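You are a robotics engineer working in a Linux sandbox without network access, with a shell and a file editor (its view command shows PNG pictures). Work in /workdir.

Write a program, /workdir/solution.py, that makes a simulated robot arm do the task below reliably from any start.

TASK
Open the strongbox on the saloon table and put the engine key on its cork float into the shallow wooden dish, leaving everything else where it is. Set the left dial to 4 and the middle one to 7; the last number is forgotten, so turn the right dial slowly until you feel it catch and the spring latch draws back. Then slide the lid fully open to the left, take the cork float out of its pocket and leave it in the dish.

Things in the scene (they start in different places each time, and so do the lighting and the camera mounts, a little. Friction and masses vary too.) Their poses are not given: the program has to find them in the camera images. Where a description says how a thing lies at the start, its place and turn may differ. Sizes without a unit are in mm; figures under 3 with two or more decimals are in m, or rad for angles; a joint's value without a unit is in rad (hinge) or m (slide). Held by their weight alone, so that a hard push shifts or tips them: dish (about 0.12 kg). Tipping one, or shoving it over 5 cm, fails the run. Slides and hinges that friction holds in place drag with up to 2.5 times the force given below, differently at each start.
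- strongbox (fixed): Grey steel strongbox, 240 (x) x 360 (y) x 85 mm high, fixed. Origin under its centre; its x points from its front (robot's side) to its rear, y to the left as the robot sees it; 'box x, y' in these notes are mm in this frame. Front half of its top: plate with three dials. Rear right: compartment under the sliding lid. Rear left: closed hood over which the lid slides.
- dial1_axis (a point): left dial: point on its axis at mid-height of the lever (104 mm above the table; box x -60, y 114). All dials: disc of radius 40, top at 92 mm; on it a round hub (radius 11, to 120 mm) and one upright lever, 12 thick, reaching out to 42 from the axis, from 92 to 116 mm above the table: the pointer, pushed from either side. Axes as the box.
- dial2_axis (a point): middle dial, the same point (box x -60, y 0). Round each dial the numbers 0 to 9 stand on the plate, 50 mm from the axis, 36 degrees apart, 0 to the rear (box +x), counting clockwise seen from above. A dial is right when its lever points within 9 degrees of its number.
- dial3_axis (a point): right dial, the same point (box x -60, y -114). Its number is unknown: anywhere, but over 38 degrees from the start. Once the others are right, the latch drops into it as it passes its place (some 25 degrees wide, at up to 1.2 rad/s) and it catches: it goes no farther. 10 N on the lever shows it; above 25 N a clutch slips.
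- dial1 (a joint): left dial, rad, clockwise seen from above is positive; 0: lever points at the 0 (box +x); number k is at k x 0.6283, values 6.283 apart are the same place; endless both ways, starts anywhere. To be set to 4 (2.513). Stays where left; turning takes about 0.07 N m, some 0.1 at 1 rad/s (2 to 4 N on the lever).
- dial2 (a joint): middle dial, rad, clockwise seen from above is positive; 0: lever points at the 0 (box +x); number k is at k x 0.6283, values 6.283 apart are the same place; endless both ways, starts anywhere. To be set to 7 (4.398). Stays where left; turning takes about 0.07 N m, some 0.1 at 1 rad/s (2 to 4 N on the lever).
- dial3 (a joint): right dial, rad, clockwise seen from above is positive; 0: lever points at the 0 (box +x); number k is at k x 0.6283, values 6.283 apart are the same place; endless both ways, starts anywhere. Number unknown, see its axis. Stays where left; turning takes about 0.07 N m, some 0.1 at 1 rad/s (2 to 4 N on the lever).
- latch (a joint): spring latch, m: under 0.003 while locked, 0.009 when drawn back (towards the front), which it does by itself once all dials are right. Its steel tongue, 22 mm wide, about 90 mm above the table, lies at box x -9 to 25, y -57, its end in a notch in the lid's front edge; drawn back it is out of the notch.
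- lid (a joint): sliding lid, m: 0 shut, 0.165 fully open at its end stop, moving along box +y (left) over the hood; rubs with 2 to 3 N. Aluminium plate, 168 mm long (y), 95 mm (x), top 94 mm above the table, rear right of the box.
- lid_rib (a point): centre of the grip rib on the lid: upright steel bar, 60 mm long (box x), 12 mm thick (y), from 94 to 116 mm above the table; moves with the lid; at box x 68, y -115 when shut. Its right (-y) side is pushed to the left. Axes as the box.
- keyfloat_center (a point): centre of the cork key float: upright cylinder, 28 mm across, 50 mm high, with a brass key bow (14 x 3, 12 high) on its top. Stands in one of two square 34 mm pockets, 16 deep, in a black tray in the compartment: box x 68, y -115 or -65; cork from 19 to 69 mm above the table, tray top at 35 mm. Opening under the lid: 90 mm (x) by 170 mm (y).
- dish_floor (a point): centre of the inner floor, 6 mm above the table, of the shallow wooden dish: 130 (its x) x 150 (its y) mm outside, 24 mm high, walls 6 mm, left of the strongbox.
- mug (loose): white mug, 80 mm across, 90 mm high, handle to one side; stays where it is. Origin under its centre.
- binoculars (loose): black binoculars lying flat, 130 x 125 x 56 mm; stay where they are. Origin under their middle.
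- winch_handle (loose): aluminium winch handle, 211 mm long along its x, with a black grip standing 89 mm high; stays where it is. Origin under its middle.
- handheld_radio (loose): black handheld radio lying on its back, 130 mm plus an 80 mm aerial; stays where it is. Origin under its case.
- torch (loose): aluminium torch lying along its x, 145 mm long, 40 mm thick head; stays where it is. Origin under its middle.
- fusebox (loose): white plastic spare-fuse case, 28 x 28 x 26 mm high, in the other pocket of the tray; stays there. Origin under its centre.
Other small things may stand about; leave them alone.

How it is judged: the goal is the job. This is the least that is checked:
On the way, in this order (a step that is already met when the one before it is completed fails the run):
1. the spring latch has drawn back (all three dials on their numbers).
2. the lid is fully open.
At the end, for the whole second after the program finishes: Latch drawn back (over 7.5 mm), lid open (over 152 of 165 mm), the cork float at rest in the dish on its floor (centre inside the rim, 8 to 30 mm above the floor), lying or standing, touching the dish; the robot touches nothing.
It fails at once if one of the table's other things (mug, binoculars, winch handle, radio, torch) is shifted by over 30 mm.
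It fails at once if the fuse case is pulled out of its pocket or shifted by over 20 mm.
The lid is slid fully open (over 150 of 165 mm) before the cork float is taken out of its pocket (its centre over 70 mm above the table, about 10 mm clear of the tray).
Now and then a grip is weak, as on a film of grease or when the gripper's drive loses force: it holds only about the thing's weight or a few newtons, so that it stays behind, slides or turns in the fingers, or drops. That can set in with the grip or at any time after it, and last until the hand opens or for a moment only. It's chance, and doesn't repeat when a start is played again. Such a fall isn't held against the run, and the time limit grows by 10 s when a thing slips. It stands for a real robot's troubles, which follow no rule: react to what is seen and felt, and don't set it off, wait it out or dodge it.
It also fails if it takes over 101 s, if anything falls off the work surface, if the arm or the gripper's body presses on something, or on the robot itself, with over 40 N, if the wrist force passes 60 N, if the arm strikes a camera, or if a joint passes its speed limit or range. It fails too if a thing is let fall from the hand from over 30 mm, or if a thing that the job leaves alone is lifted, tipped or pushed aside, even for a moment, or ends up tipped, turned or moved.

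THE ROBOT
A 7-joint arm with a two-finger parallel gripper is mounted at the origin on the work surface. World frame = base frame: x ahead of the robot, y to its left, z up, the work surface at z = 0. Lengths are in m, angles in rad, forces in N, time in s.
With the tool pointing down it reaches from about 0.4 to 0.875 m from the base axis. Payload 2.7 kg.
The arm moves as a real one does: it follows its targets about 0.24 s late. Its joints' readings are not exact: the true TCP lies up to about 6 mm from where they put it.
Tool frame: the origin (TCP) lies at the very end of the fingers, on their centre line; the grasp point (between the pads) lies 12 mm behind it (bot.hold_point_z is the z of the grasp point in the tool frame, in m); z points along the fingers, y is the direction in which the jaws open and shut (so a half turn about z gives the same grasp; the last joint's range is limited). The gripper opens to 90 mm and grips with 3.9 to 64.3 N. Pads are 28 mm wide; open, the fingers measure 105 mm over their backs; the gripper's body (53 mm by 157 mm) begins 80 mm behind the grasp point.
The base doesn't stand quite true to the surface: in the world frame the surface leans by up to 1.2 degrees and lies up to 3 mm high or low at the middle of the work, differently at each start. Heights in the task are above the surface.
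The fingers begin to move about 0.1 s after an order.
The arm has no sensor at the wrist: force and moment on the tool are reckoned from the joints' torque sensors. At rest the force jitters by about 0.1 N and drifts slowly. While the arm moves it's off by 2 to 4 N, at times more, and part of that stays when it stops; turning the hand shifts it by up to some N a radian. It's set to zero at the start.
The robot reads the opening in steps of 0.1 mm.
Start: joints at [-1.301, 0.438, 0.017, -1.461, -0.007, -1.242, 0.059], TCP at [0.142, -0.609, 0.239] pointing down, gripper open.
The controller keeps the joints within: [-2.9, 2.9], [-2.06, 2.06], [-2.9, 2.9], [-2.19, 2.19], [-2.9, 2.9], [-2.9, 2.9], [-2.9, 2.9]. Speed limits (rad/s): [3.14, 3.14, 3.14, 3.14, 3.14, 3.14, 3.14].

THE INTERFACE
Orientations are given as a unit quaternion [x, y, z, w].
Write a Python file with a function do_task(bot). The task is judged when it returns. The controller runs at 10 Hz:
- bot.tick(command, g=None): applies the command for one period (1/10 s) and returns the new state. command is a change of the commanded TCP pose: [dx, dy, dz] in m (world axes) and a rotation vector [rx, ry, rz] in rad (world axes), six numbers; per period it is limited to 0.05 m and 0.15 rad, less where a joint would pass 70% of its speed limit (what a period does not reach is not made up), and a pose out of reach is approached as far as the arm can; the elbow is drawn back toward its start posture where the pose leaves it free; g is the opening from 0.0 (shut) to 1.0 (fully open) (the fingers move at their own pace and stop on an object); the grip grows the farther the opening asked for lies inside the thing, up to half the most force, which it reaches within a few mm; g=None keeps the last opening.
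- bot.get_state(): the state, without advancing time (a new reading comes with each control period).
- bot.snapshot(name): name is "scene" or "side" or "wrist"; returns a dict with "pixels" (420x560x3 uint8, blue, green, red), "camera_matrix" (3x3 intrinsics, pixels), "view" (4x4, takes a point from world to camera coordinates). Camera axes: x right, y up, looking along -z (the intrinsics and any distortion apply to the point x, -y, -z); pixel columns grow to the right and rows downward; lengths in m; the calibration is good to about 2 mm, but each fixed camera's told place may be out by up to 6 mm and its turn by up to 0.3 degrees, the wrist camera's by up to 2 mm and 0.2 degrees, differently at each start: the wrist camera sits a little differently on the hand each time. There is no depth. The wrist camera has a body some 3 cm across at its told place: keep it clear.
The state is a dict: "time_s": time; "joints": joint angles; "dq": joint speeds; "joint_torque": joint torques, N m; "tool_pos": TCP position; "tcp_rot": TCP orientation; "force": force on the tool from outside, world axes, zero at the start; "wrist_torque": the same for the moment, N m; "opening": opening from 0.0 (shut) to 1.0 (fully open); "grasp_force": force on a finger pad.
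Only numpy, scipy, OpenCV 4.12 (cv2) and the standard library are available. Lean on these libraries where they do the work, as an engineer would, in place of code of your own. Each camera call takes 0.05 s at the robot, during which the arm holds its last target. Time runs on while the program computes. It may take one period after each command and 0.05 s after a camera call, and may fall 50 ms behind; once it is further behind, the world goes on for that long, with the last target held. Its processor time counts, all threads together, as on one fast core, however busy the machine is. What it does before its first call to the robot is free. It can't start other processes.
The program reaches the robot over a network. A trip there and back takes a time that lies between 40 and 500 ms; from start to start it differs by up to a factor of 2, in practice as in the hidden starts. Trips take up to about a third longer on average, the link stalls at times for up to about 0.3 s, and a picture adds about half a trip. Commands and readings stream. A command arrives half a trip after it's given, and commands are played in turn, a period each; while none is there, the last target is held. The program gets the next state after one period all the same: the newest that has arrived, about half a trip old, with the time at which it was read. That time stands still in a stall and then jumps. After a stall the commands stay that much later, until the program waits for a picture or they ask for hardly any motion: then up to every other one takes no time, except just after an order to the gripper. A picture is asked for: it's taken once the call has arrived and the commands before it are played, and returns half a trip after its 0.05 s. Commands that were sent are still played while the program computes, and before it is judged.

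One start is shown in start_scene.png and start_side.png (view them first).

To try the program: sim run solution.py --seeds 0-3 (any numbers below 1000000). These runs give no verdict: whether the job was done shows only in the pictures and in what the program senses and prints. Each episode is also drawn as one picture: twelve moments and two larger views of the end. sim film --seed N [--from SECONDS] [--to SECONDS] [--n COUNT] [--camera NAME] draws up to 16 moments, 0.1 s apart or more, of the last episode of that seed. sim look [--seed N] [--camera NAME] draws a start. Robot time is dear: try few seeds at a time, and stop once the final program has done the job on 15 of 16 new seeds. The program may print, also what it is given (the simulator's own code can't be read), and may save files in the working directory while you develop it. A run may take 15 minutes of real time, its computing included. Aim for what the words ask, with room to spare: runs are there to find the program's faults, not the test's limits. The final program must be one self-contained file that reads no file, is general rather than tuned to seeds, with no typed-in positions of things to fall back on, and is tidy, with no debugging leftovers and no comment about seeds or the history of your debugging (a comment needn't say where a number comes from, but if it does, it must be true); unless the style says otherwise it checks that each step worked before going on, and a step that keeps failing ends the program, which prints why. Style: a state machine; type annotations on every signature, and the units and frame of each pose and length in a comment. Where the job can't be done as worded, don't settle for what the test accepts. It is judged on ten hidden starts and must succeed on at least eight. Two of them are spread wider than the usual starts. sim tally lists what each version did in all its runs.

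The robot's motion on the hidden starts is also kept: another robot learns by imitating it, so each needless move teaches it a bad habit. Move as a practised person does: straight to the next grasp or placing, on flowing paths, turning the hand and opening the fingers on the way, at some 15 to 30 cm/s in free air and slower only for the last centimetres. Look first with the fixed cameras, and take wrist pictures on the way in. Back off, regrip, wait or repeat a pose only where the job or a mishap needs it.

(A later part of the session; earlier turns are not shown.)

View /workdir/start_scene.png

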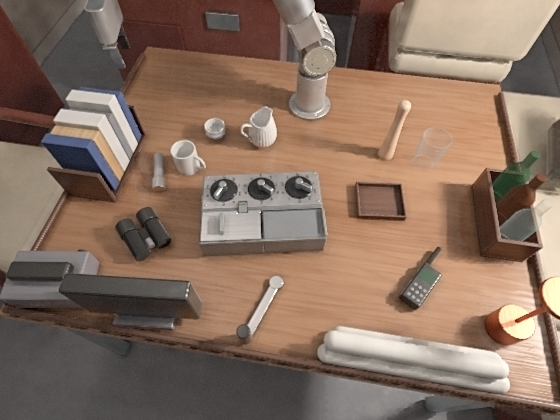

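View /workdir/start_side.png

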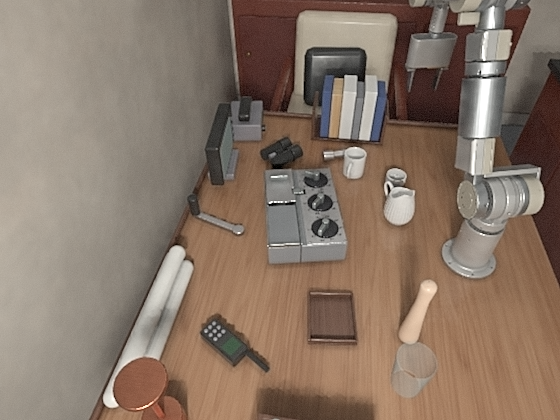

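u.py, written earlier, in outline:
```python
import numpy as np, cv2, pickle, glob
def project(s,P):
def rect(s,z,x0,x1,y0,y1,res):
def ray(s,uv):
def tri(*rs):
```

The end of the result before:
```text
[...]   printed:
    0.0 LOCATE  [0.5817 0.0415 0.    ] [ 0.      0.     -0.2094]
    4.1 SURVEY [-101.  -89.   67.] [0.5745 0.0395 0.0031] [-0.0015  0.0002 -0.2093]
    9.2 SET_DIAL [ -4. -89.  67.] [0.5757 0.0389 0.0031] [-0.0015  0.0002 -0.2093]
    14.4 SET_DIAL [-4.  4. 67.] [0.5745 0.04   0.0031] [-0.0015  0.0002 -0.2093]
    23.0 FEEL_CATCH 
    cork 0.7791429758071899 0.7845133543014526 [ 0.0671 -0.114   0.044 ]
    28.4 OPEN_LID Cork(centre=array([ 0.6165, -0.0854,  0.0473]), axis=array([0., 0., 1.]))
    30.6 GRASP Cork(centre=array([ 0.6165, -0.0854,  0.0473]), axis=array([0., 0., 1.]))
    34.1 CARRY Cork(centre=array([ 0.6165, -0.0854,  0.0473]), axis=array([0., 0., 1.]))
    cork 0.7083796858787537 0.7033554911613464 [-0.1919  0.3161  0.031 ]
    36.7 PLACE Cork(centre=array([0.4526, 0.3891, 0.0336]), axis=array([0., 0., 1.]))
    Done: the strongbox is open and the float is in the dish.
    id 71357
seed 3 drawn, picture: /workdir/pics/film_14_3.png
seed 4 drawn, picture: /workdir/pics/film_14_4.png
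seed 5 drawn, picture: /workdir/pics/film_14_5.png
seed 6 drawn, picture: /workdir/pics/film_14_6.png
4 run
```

```bash
cd /workdir; cat > pk.py <<'E'
from u import *
import sys,itertools
for k in sys.argv[1:]:
    d=pickle.load(open(f'data/run_{k}.pkl','rb'));o=[]
    for ph,g in itertools.groupby(d['log'],lambda l:l[3]):
        F=np.array([l[2]['force'] for l in g]);o.append(f"{ph}:{np.linalg.norm(F-np.median(F,0),axis=1).max():.0f}")
    print(k,*o)
E
python3 pk.py 10050 72185 16825 71357; python3 -c "
from u import *
for k,n in ((10050,58),(72185,42),(71357,75)):
    L=pickle.load(open(f'data/run_{k}.pkl','rb'))['log'];C=np.cumsum([l[0][:3] for l in L],0)+[0.1417,-0.6083,0.2376]
    for j in range(len(L)-n,len(L)-(22 if k==10050 else 7)): s=L[j][2];print(L[j][3],round(s['time_s'],2),C[j],s['tool_pos'],s['force'].round(1),round(s['opening']*90,1),round(s['grasp_force'],1))
P=pickle.load(open('data/run_10050.pkl','rb'))['pics']
cv2.imwrite('m.png',np.vstack([np.hstack([p['pixels'] for p in P[-3:]]),np.hstack([pickle.load(open(f'data/run_{k}.pkl','rb'))['pics'][-1]['pixels'] for k in (72185,16825,71357)])]))
"
```

View /workdir/m.png

```text
10050 SURVEY:3 SET_DIAL:10 FEEL_CATCH:15 OPEN_LID:16 GRASP:2 CARRY:3 SEARCH:3
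72185 SURVEY:4 SET_DIAL:6 FEEL_CATCH:19 OPEN_LID:12 GRASP:3 CARRY:4 PLACE:26
16825 SURVEY:3 SET_DIAL:9 FEEL_CATCH:18 OPEN_LID:8 GRASP:3 CARRY:3 PLACE:29
71357 SURVEY:4 SET_DIAL:10 FEEL_CATCH:13 OPEN_LID:8 GRASP:3 CARRY:8 PLACE:27
OPEN_LID 38.23 [0.5626 0.0201 0.0987] [0.5599 0.0123 0.0959] [  3.9 -10.4  -4.3] 0.4 2.9
OPEN_LID 38.33 [0.5626 0.0201 0.0987] [0.5601 0.0145 0.0959] [ 3.8 -8.4 -6.3] 0.4 2.8
OPEN_LID 38.42 [0.5624 0.018  0.099 ] [0.5601 0.0156 0.096 ] [ 3.9 -8.6 -6. ] 0.4 2.8
OPEN_LID 38.52 [0.5617 0.0117 0.1001] [0.5602 0.0161 0.096 ] [ 3.  -9.5 -5. ] 0.4 2.8
OPEN_LID 38.62 [0.5607 0.0019 0.104 ] [0.5602 0.0162 0.096 ] [ 3.3 -8.9 -5.3] 0.4 2.7
OPEN_LID 38.73 [ 0.5594 -0.0098  0.1104] [0.5602 0.0162 0.096 ] [ 4.  -8.4 -5.8] 0.4 2.7
OPEN_LID 38.83 [ 0.556  -0.0229  0.1142] [0.5588 0.0147 0.096 ] [-1.6 -0.3 -2.4] 0.4 0.0
OPEN_LID 38.92 [ 0.5515 -0.04    0.1192] [0.5575 0.0084 0.0984] [-2.8 -0.1 -3.9] 0.4 0.0
OPEN_LID 39.02 [ 0.5469 -0.0577  0.1243] [ 0.5582 -0.0009  0.1046] [-1.5 -1.  -1.4] 5.3 0.0
OPEN_LID 39.12 [ 0.5434 -0.0715  0.1283] [ 0.5571 -0.0128  0.1108] [-0.6  1.5 -2.1] 16.4 0.0
OPEN_LID 39.23 [ 0.5408 -0.0813  0.1312] [ 0.5548 -0.0298  0.1172] [-2.2  0.  -3.2] 28.4 0.0
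OPEN_LID 39.33 [ 0.5394 -0.0867  0.1328] [ 0.5517 -0.0476  0.1231] [-0.  -1.4 -3.4] 40.4 0.0
OPEN_LID 39.42 [ 0.5387 -0.0893  0.1335] [ 0.5483 -0.0628  0.1279] [-1.9 -0.2 -1.5] 45.4 0.0
GRASP 39.77 [ 0.5402 -0.0886  0.1318] [ 0.5407 -0.0874  0.1344] [-1.9 -2.2 -0.8] 46.0 0.0
GRASP 39.87 [ 0.5447 -0.0864  0.1268] [ 0.5396 -0.0885  0.1344] [-2.6 -0.7 -2.2] 46.0 0.0
GRASP 39.97 [ 0.55   -0.084   0.1181] [ 0.5394 -0.0889  0.1343] [-2.9 -1.8 -1.3] 46.0 0.0
GRASP 40.07 [ 0.5514 -0.0833  0.1073] [ 0.5394 -0.0889  0.1343] [-2.9 -1.7 -1.2] 46.0 0.0
GRASP 40.17 [ 0.5514 -0.0833  0.0924] [ 0.5399 -0.089   0.1312] [-3.  -0.9 -2.7] 46.0 0.0
GRASP 40.27 [ 0.5514 -0.0833  0.0754] [ 0.5427 -0.0896  0.1232] [-2.1 -2.2 -1.2] 46.0 0.0
GRASP 40.37 [ 0.5514 -0.0833  0.0626] [ 0.5471 -0.0896  0.1133] [-1.5 -1.1 -0.8] 46.0 0.0
GRASP 40.47 [ 0.5514 -0.0833  0.0543] [ 0.553  -0.0881  0.1017] [-0.9 -0.4 -0.9] 46.0 0.0
GRASP 40.57 [ 0.5514 -0.0833  0.0484] [ 0.5537 -0.0866  0.0866] [-1.3 -0.5 -3.5] 46.0 0.0
GRASP 40.67 [ 0.5514 -0.0833  0.0427] [ 0.5522 -0.085   0.0723] [-1.5 -1.7 -2.9] 46.0 0.0
GRASP 40.77 [ 0.5514 -0.0833  0.0403] [ 0.5516 -0.0842  0.0616] [-1.9 -0.4 -1.2] 46.0 0.0
GRASP 40.87 [ 0.5514 -0.0833  0.0403] [ 0.5517 -0.0836  0.0539] [-2.5 -0.6 -1.9] 46.0 0.0
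GRASP 40.97 [ 0.5514 -0.0833  0.0403] [ 0.5517 -0.0831  0.048 ] [-0.2 -1.3 -3.4] 46.0 0.0
GRASP 41.07 [ 0.5514 -0.0833  0.0403] [ 0.5516 -0.0828  0.0443] [-2.8 -0.6 -1.9] 46.0 0.0
GRASP 41.17 [ 0.5514 -0.0833  0.0403] [ 0.5517 -0.0826  0.0426] [-1.8 -2.1 -2.9] 41.1 0.0
GRASP 41.27 [ 0.5514 -0.0833  0.0403] [ 0.5518 -0.0825  0.042 ] [-1.5 -1.4 -3.1] 30.0 0.0
GRASP 41.37 [ 0.5514 -0.0833  0.0403] [ 0.5518 -0.0825  0.0419] [-0.6  0.4 -1.2] 26.9 32.2
CARRY 41.47 [ 0.5514 -0.0833  0.0427] [ 0.5519 -0.0829  0.0419] [-0.9 -0.6 -2.6] 27.0 24.1
CARRY 41.57 [ 0.5514 -0.0833  0.0495] [ 0.552  -0.0835  0.0419] [-1.1 -0.2 -3.3] 28.0 1.5
CARRY 41.67 [ 0.5514 -0.0833  0.0588] [ 0.552  -0.0839  0.0419] [-2.   0.1 -2.4] 28.0 1.3
CARRY 41.77 [ 0.5514 -0.0833  0.0727] [ 0.552  -0.0835  0.0419] [-1.  -1.  -2.5] 28.0 1.3
CARRY 41.87 [ 0.5514 -0.0833  0.0913] [ 0.5486 -0.0829  0.0433] [-1.5 -2.1 -2. ] 28.0 1.3
CARRY 41.97 [ 0.5514 -0.0833  0.1131] [ 0.5461 -0.0824  0.0506] [-1.9 -2.5 -3. ] 27.9 1.3
CARRY 34.77 [0.4396 0.3991 0.1663] [0.478  0.2924 0.1712] [ 6.  -0.5 -1.6] 26.9 32.1
CARRY 34.88 [0.4334 0.4163 0.1633] [0.4684 0.3186 0.1716] [ 6.6 -1.6  0. ] 26.9 32.1
CARRY 34.98 [0.4289 0.4286 0.1567] [0.4588 0.3445 0.1716] [ 6.1  0.6 -1.1] 26.9 32.1
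CARRY 35.08 [0.4257 0.4373 0.1466] [0.4497 0.3693 0.1716] [6.6 0.4 1.9] 26.9 32.1
CARRY 35.17 [0.4237 0.4427 0.1323] [0.4415 0.3912 0.1707] [ 5.5  0.8 -0.3] 26.9 32.1
CARRY 35.27 [0.4231 0.4445 0.1131] [0.4347 0.409  0.1677] [ 4.5 -2.3  0.3] 26.9 32.1
CARRY 35.38 [0.4231 0.4445 0.0935] [0.429  0.4214 0.1606] [ 4.5 -2.   1.4] 26.9 32.1
CARRY 35.48 [0.4231 0.4445 0.0781] [0.426  0.4323 0.1493] [ 3.6  1.2 -0.9] 26.9 32.1
CARRY 35.58 [0.4231 0.4445 0.0676] [0.4249 0.4419 0.1357] [ 4.6  0.5 -0.7] 26.9 32.1
CARRY 35.67 [0.4231 0.4445 0.062 ] [0.4235 0.4483 0.119 ] [ 5.6  2.3 -0.6] 26.9 32.1
PLACE 35.77 [0.4231 0.4445 0.0592] [0.4221 0.4499 0.1013] [4.2 1.4 0.6] 26.9 32.1
PLACE 35.88 [0.4231 0.4445 0.0563] [0.422  0.4493 0.0861] [ 3.9  0.8 -1. ] 26.9 32.1
PLACE 35.98 [0.4231 0.4445 0.0534] [0.4225 0.447  0.0745] [ 7.2  0.1 -1.5] 26.9 32.1
PLACE 36.08 [0.4231 0.4445 0.0505] [0.4231 0.4454 0.0671] [6.7 2.1 0.2] 26.9 32.1
PLACE 36.17 [0.4231 0.4445 0.0476] [0.4238 0.4446 0.0625] [ 5.6 -0.7 -1.1] 26.9 32.1
PLACE 36.27 [0.4231 0.4445 0.0447] [0.4242 0.4441 0.0589] [5.5 0.1 1.1] 26.9 32.1
PLACE 36.38 [0.4231 0.4445 0.0425] [0.4239 0.4441 0.0556] [6.5 0.5 0. ] 26.9 32.1
PLACE 36.48 [0.4231 0.4445 0.041 ] [0.4236 0.4441 0.0525] [5.7 0.1 0. ] 26.9 32.1
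PLACE 36.58 [0.4231 0.4445 0.0399] [0.4234 0.4441 0.0494] [5.5 0.7 0.4] 26.9 32.1
PLACE 36.67 [0.4231 0.4445 0.0387] [0.4233 0.4441 0.0466] [ 5.9  1.2 -0.9] 26.9 32.1
PLACE 36.77 [0.4231 0.4445 0.0375] [0.4232 0.4441 0.0443] [ 4.9  0.3 -0.6] 26.9 32.1
PLACE 36.88 [0.4231 0.4445 0.0364] [0.4232 0.4441 0.0426] [ 4.9  0.1 -0.9] 26.9 32.1
PLACE 36.98 [0.4231 0.4445 0.0352] [0.4231 0.4441 0.0412] [ 6.2  0.9 -0.5] 26.9 32.1
PLACE 37.08 [0.4231 0.4445 0.0341] [0.4232 0.4441 0.04  ] [ 5.4  1.  -1.8] 26.9 32.1
PLACE 37.17 [0.4231 0.4445 0.0329] [0.4231 0.4441 0.0388] [ 5.5  0.4 -2.8] 26.9 32.1
PLACE 37.27 [0.4231 0.4445 0.0318] [0.4231 0.4441 0.0376] [ 4.3  1.  -0.4] 26.9 32.1
PLACE 37.38 [0.4231 0.4445 0.0306] [0.4232 0.4441 0.0368] [4.3 1.2 7.6] 26.9 32.2
PLACE 37.48 [0.4231 0.4445 0.0295] [0.4233 0.4442 0.0367] [ 3.5  0.6 12.3] 26.9 32.2
PLACE 37.58 [0.4231 0.4445 0.0362] [0.4235 0.4442 0.0366] [ 2.2  0.2 19.1] 26.9 32.2
PLACE 37.67 [0.4231 0.4445 0.0362] [0.4236 0.4443 0.0365] [ 0.8 -0.8 25.6] 26.9 32.2
PLACE 37.77 [0.4231 0.4445 0.0362] [0.4238 0.4444 0.0364] [ 2.5  0.2 16.7] 27.0 9.0
PLACE 37.88 [0.4231 0.4445 0.0362] [0.4234 0.4446 0.0343] [ 4.7 -0.8 -1.5] 35.2 0.0
PLACE 37.98 [0.4231 0.4445 0.0385] [0.4233 0.4444 0.0342] [ 4.2 -1.5 -0.7] 46.8 0.0
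PLACE 38.08 [0.4231 0.4445 0.0455] [0.4226 0.4435 0.0343] [ 5.2 -0.3  0.2] 54.7 0.0
PLACE 38.17 [0.4231 0.4445 0.0565] [0.422  0.4428 0.0343] [ 5.8 -1.5  0.1] 55.9 0.0
GRASP 29.32 [ 0.6165 -0.0849  0.1141] [ 0.6141 -0.0537  0.1436] [-3.3  0.2  1.8] 46.0 0.0
GRASP 29.43 [ 0.6165 -0.0854  0.1001] [ 0.615  -0.0637  0.14  ] [-2.9  0.4  1. ] 46.0 0.0
GRASP 29.52 [ 0.6165 -0.0854  0.0838] [ 0.6162 -0.0733  0.1335] [-2.5 -0.3 -1.1] 46.0 0.0
GRASP 29.62 [ 0.6165 -0.0854  0.0717] [ 0.6168 -0.0801  0.1244] [-4.1 -1.  -0.3] 46.0 0.0
GRASP 29.73 [ 0.6165 -0.0854  0.0638] [ 0.6168 -0.0837  0.1126] [-3.9 -1.4  0.1] 46.0 0.0
GRASP 29.82 [ 0.6165 -0.0854  0.0581] [ 0.6166 -0.0853  0.0986] [-5.1 -0.2  0.4] 46.0 0.0
GRASP 29.93 [ 0.6165 -0.0854  0.0525] [ 0.6161 -0.0859  0.085 ] [-7.8  0.7  0.4] 46.0 0.0
GRASP 30.02 [ 0.6165 -0.0854  0.0502] [ 0.6159 -0.0864  0.0741] [-5.8  0.5  1.3] 46.0 0.0
GRASP 30.12 [ 0.6165 -0.0854  0.0502] [ 0.616  -0.0867  0.066 ] [-5.3 -0.3  1.6] 46.0 0.0
GRASP 30.23 [ 0.6165 -0.0854  0.0502] [ 0.6162 -0.087   0.0597] [-5.2 -1.3 -1.5] 46.0 0.0
GRASP 30.32 [ 0.6165 -0.0854  0.0502] [ 0.6161 -0.0873  0.0553] [-3.6 -1.4 -1.6] 46.0 0.0
GRASP 30.43 [ 0.6165 -0.0854  0.0502] [ 0.616  -0.0875  0.0531] [-4.6  0.7  1.1] 44.7 0.0
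GRASP 30.52 [ 0.6165 -0.0854  0.0502] [ 0.6161 -0.0876  0.0522] [-4.6  0.7  1.1] 34.9 0.0
GRASP 30.62 [ 0.6165 -0.0854  0.0502] [ 0.6162 -0.0878  0.052 ] [-4.9  1.   1.7] 26.7 32.2
CARRY 30.73 [ 0.6165 -0.0854  0.0527] [ 0.6164 -0.0874  0.0519] [-4.3 -0.2  4. ] 26.7 32.1
CARRY 30.82 [ 0.6165 -0.0854  0.0598] [ 0.6165 -0.087   0.0519] [-4.2 -1.2  5.5] 26.7 32.2
CARRY 30.93 [ 0.6165 -0.0854  0.0695] [ 0.6166 -0.0867  0.0519] [-4.8 -2.   7.8] 26.7 32.2
CARRY 31.02 [ 0.6165 -0.0854  0.0841] [ 0.6166 -0.0867  0.0519] [-5.2 -1.5  8.3] 26.7 32.2
CARRY 31.12 [ 0.6165 -0.0854  0.1037] [ 0.6161 -0.0865  0.052 ] [-4.3 -0.6  1.8] 26.7 32.1
CARRY 31.23 [ 0.6165 -0.0854  0.1256] [ 0.613  -0.0851  0.0557] [-2.9 -3.6 -1.2] 26.7 32.1
CARRY 31.32 [ 0.6159 -0.0838  0.1428] [ 0.613  -0.0848  0.0678] [-3.  -0.4 -0.4] 26.7 32.1
CARRY 31.43 [ 0.6142 -0.0787  0.1547] [ 0.6139 -0.0847  0.0854] [-3.7 -0.8 -1.2] 26.7 32.1
CARRY 31.52 [ 0.6113 -0.0703  0.1627] [ 0.6149 -0.0849  0.1049] [-4.4 -1.7  1. ] 26.7 32.1
CARRY 31.62 [ 0.607  -0.0578  0.1672] [ 0.615  -0.085   0.1235] [-3.7 -0.6 -0.6] 26.7 32.1
CARRY 31.73 [ 0.6009 -0.0399  0.1681] [ 0.6141 -0.0839  0.1392] [-5.  -0.2  1.3] 26.7 32.1
CARRY 31.82 [ 0.5934 -0.0179  0.1681] [ 0.6125 -0.0793  0.1517] [-4.2 -1.1 -0.1] 26.7 32.1
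CARRY 31.93 [0.5846 0.0078 0.1681] [ 0.6114 -0.0695  0.1613] [-4.9 -0.9  0.7] 26.7 32.1
CARRY 32.02 [0.5755 0.0342 0.1681] [ 0.6096 -0.055   0.1679] [-4.7 -2.   0.4] 26.7 32.1
CARRY 32.12 [0.5665 0.0606 0.1681] [ 0.6016 -0.036   0.1692] [-4.  -0.7 -0.6] 26.7 32.1
CARRY 32.23 [0.5574 0.087  0.1681] [ 0.5922 -0.0138  0.1697] [-2.4 -0.6  0.1] 26.7 32.1
CARRY 32.33 [0.5484 0.1134 0.1681] [0.5841 0.0107 0.1701] [-3.9  0.4  1.9] 26.7 32.1
CARRY 32.42 [0.5393 0.1398 0.1681] [0.5754 0.0363 0.1703] [-3.9 -0.5  1. ] 26.7 32.1
CARRY 32.52 [0.5303 0.1662 0.1681] [0.5665 0.0623 0.1704] [-4.5 -0.9  0.5] 26.7 32.1
CARRY 32.62 [0.5212 0.1926 0.1681] [0.5575 0.0886 0.1705] [-4.  -0.8 -0.7] 26.7 32.1
CARRY 32.73 [0.5122 0.219  0.1681] [0.5484 0.1148 0.1705] [-2.6 -0.7  0.3] 26.7 32.1
CARRY 32.83 [0.5031 0.2454 0.1681] [0.5394 0.1411 0.1705] [-4.6  1.3  0.9] 26.7 32.1
CARRY 32.92 [0.4941 0.2718 0.1681] [0.5303 0.1673 0.1705] [-3.6  0.4  0.5] 26.7 32.1
CARRY 33.02 [0.485  0.2982 0.1681] [0.5212 0.1936 0.1705] [-4.7 -0.  -0.1] 26.7 32.1
CARRY 33.12 [0.4763 0.3238 0.1681] [0.5115 0.2196 0.1704] [-5.1 -1.8 -0.9] 26.7 32.1
CARRY 33.23 [0.4688 0.3456 0.1679] [0.5009 0.245  0.1705] [-4.  -0.5 -0.2] 26.7 32.1
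CARRY 33.33 [0.4631 0.3623 0.1644] [0.4925 0.2715 0.1721] [-3.  -1.7 -0.6] 26.7 32.1
CARRY 33.42 [0.4589 0.3743 0.1573] [0.4838 0.2974 0.1727] [-3.7 -0.4  0.1] 26.7 32.1
CARRY 33.52 [0.456  0.3828 0.1467] [0.4754 0.3214 0.1726] [-4.1 -2.6 -0.9] 26.7 32.1
CARRY 33.62 [0.4543 0.388  0.1319] [0.4682 0.342  0.171 ] [-5.6  0.6  0.8] 26.7 32.1
CARRY 33.73 [0.4537 0.3895 0.1125] [0.4615 0.3576 0.1668] [-5.   0.6  2.2] 26.7 32.1
CARRY 33.83 [0.4537 0.3895 0.093 ] [0.458  0.3701 0.1584] [-3.9 -1.5  0.6] 26.7 32.1
CARRY 33.92 [0.4537 0.3895 0.0775] [0.4561 0.3806 0.1463] [-4.6 -0.5  1.7] 26.7 32.1
CARRY 34.02 [0.4537 0.3895 0.0671] [0.4562 0.3898 0.1319] [-3.7 -1.1 -0.1] 26.7 32.1
CARRY 34.12 [0.4537 0.3895 0.0616] [0.454  0.3942 0.1139] [-4.   2.5  0.5] 26.7 32.1
PLACE 34.23 [0.4537 0.3895 0.0587] [0.453  0.3952 0.0967] [-3.5 -0.1 -1.5] 26.7 32.1
PLACE 34.33 [0.4537 0.3895 0.0558] [0.453  0.3944 0.0824] [-4.4  0.8  1.3] 26.7 32.1
PLACE 34.42 [0.4537 0.3895 0.053 ] [0.4534 0.392  0.0719] [-3.7  1.2 -0.5] 26.7 32.1
PLACE 34.52 [0.4537 0.3895 0.0501] [0.454  0.3904 0.0654] [-4.6 -1.2  0.3] 26.7 32.1
PLACE 34.62 [0.4537 0.3895 0.0472] [0.4545 0.3896 0.0611] [-3.5 -0.3 -0.3] 26.7 32.1
PLACE 34.73 [0.4537 0.3895 0.0443] [0.4549 0.389  0.0577] [-6.2  0.   0.1] 26.7 32.1
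PLACE 34.83 [0.4537 0.3895 0.042 ] [0.4545 0.3891 0.0544] [-5.7 -1.2 -2. ] 26.7 32.1
PLACE 34.92 [0.4537 0.3895 0.0406] [0.4542 0.3891 0.0512] [-4.7  0.1 -0.9] 26.7 32.1
PLACE 35.02 [0.4537 0.3895 0.0394] [0.454  0.3891 0.0482] [-4.8 -1.9  0.2] 26.7 32.1
PLACE 35.12 [0.4537 0.3895 0.0383] [0.4539 0.3891 0.0455] [-5.   0.2 -0.2] 26.7 32.1
PLACE 35.23 [0.4537 0.3895 0.0371] [0.4538 0.3891 0.0434] [-3.2 -0.  -0.1] 26.7 32.1
PLACE 35.33 [0.4537 0.3895 0.036 ] [0.454  0.3891 0.0429] [-6.8 -0.2 12.9] 26.7 32.2
PLACE 35.42 [0.4537 0.3895 0.0424] [0.4542 0.3891 0.0428] [-7.3 -0.2 19.8] 26.7 32.2
PLACE 35.52 [0.4537 0.3895 0.0424] [0.4544 0.3891 0.0427] [-9.2 -0.6 26.6] 26.7 32.2
PLACE 35.62 [0.4537 0.3895 0.0424] [0.4545 0.3894 0.0418] [-5.1 -2.1 -2.2] 28.0 0.0
PLACE 35.73 [0.4537 0.3895 0.0424] [0.454  0.3894 0.0405] [-3.7 -1.5  1.1] 37.8 0.0
PLACE 35.83 [0.4537 0.3895 0.0445] [0.454  0.3894 0.0406] [-3.6 -0.9  1.3] 49.6 0.0
PLACE 35.92 [0.4537 0.3895 0.0507] [0.453  0.3883 0.0406] [-3.8  0.9 -0.1] 55.2 0.0
PLACE 36.02 [0.4537 0.3895 0.0612] [0.4523 0.3877 0.0407] [-5.3  0.9 -0.1] 55.9 0.0
```

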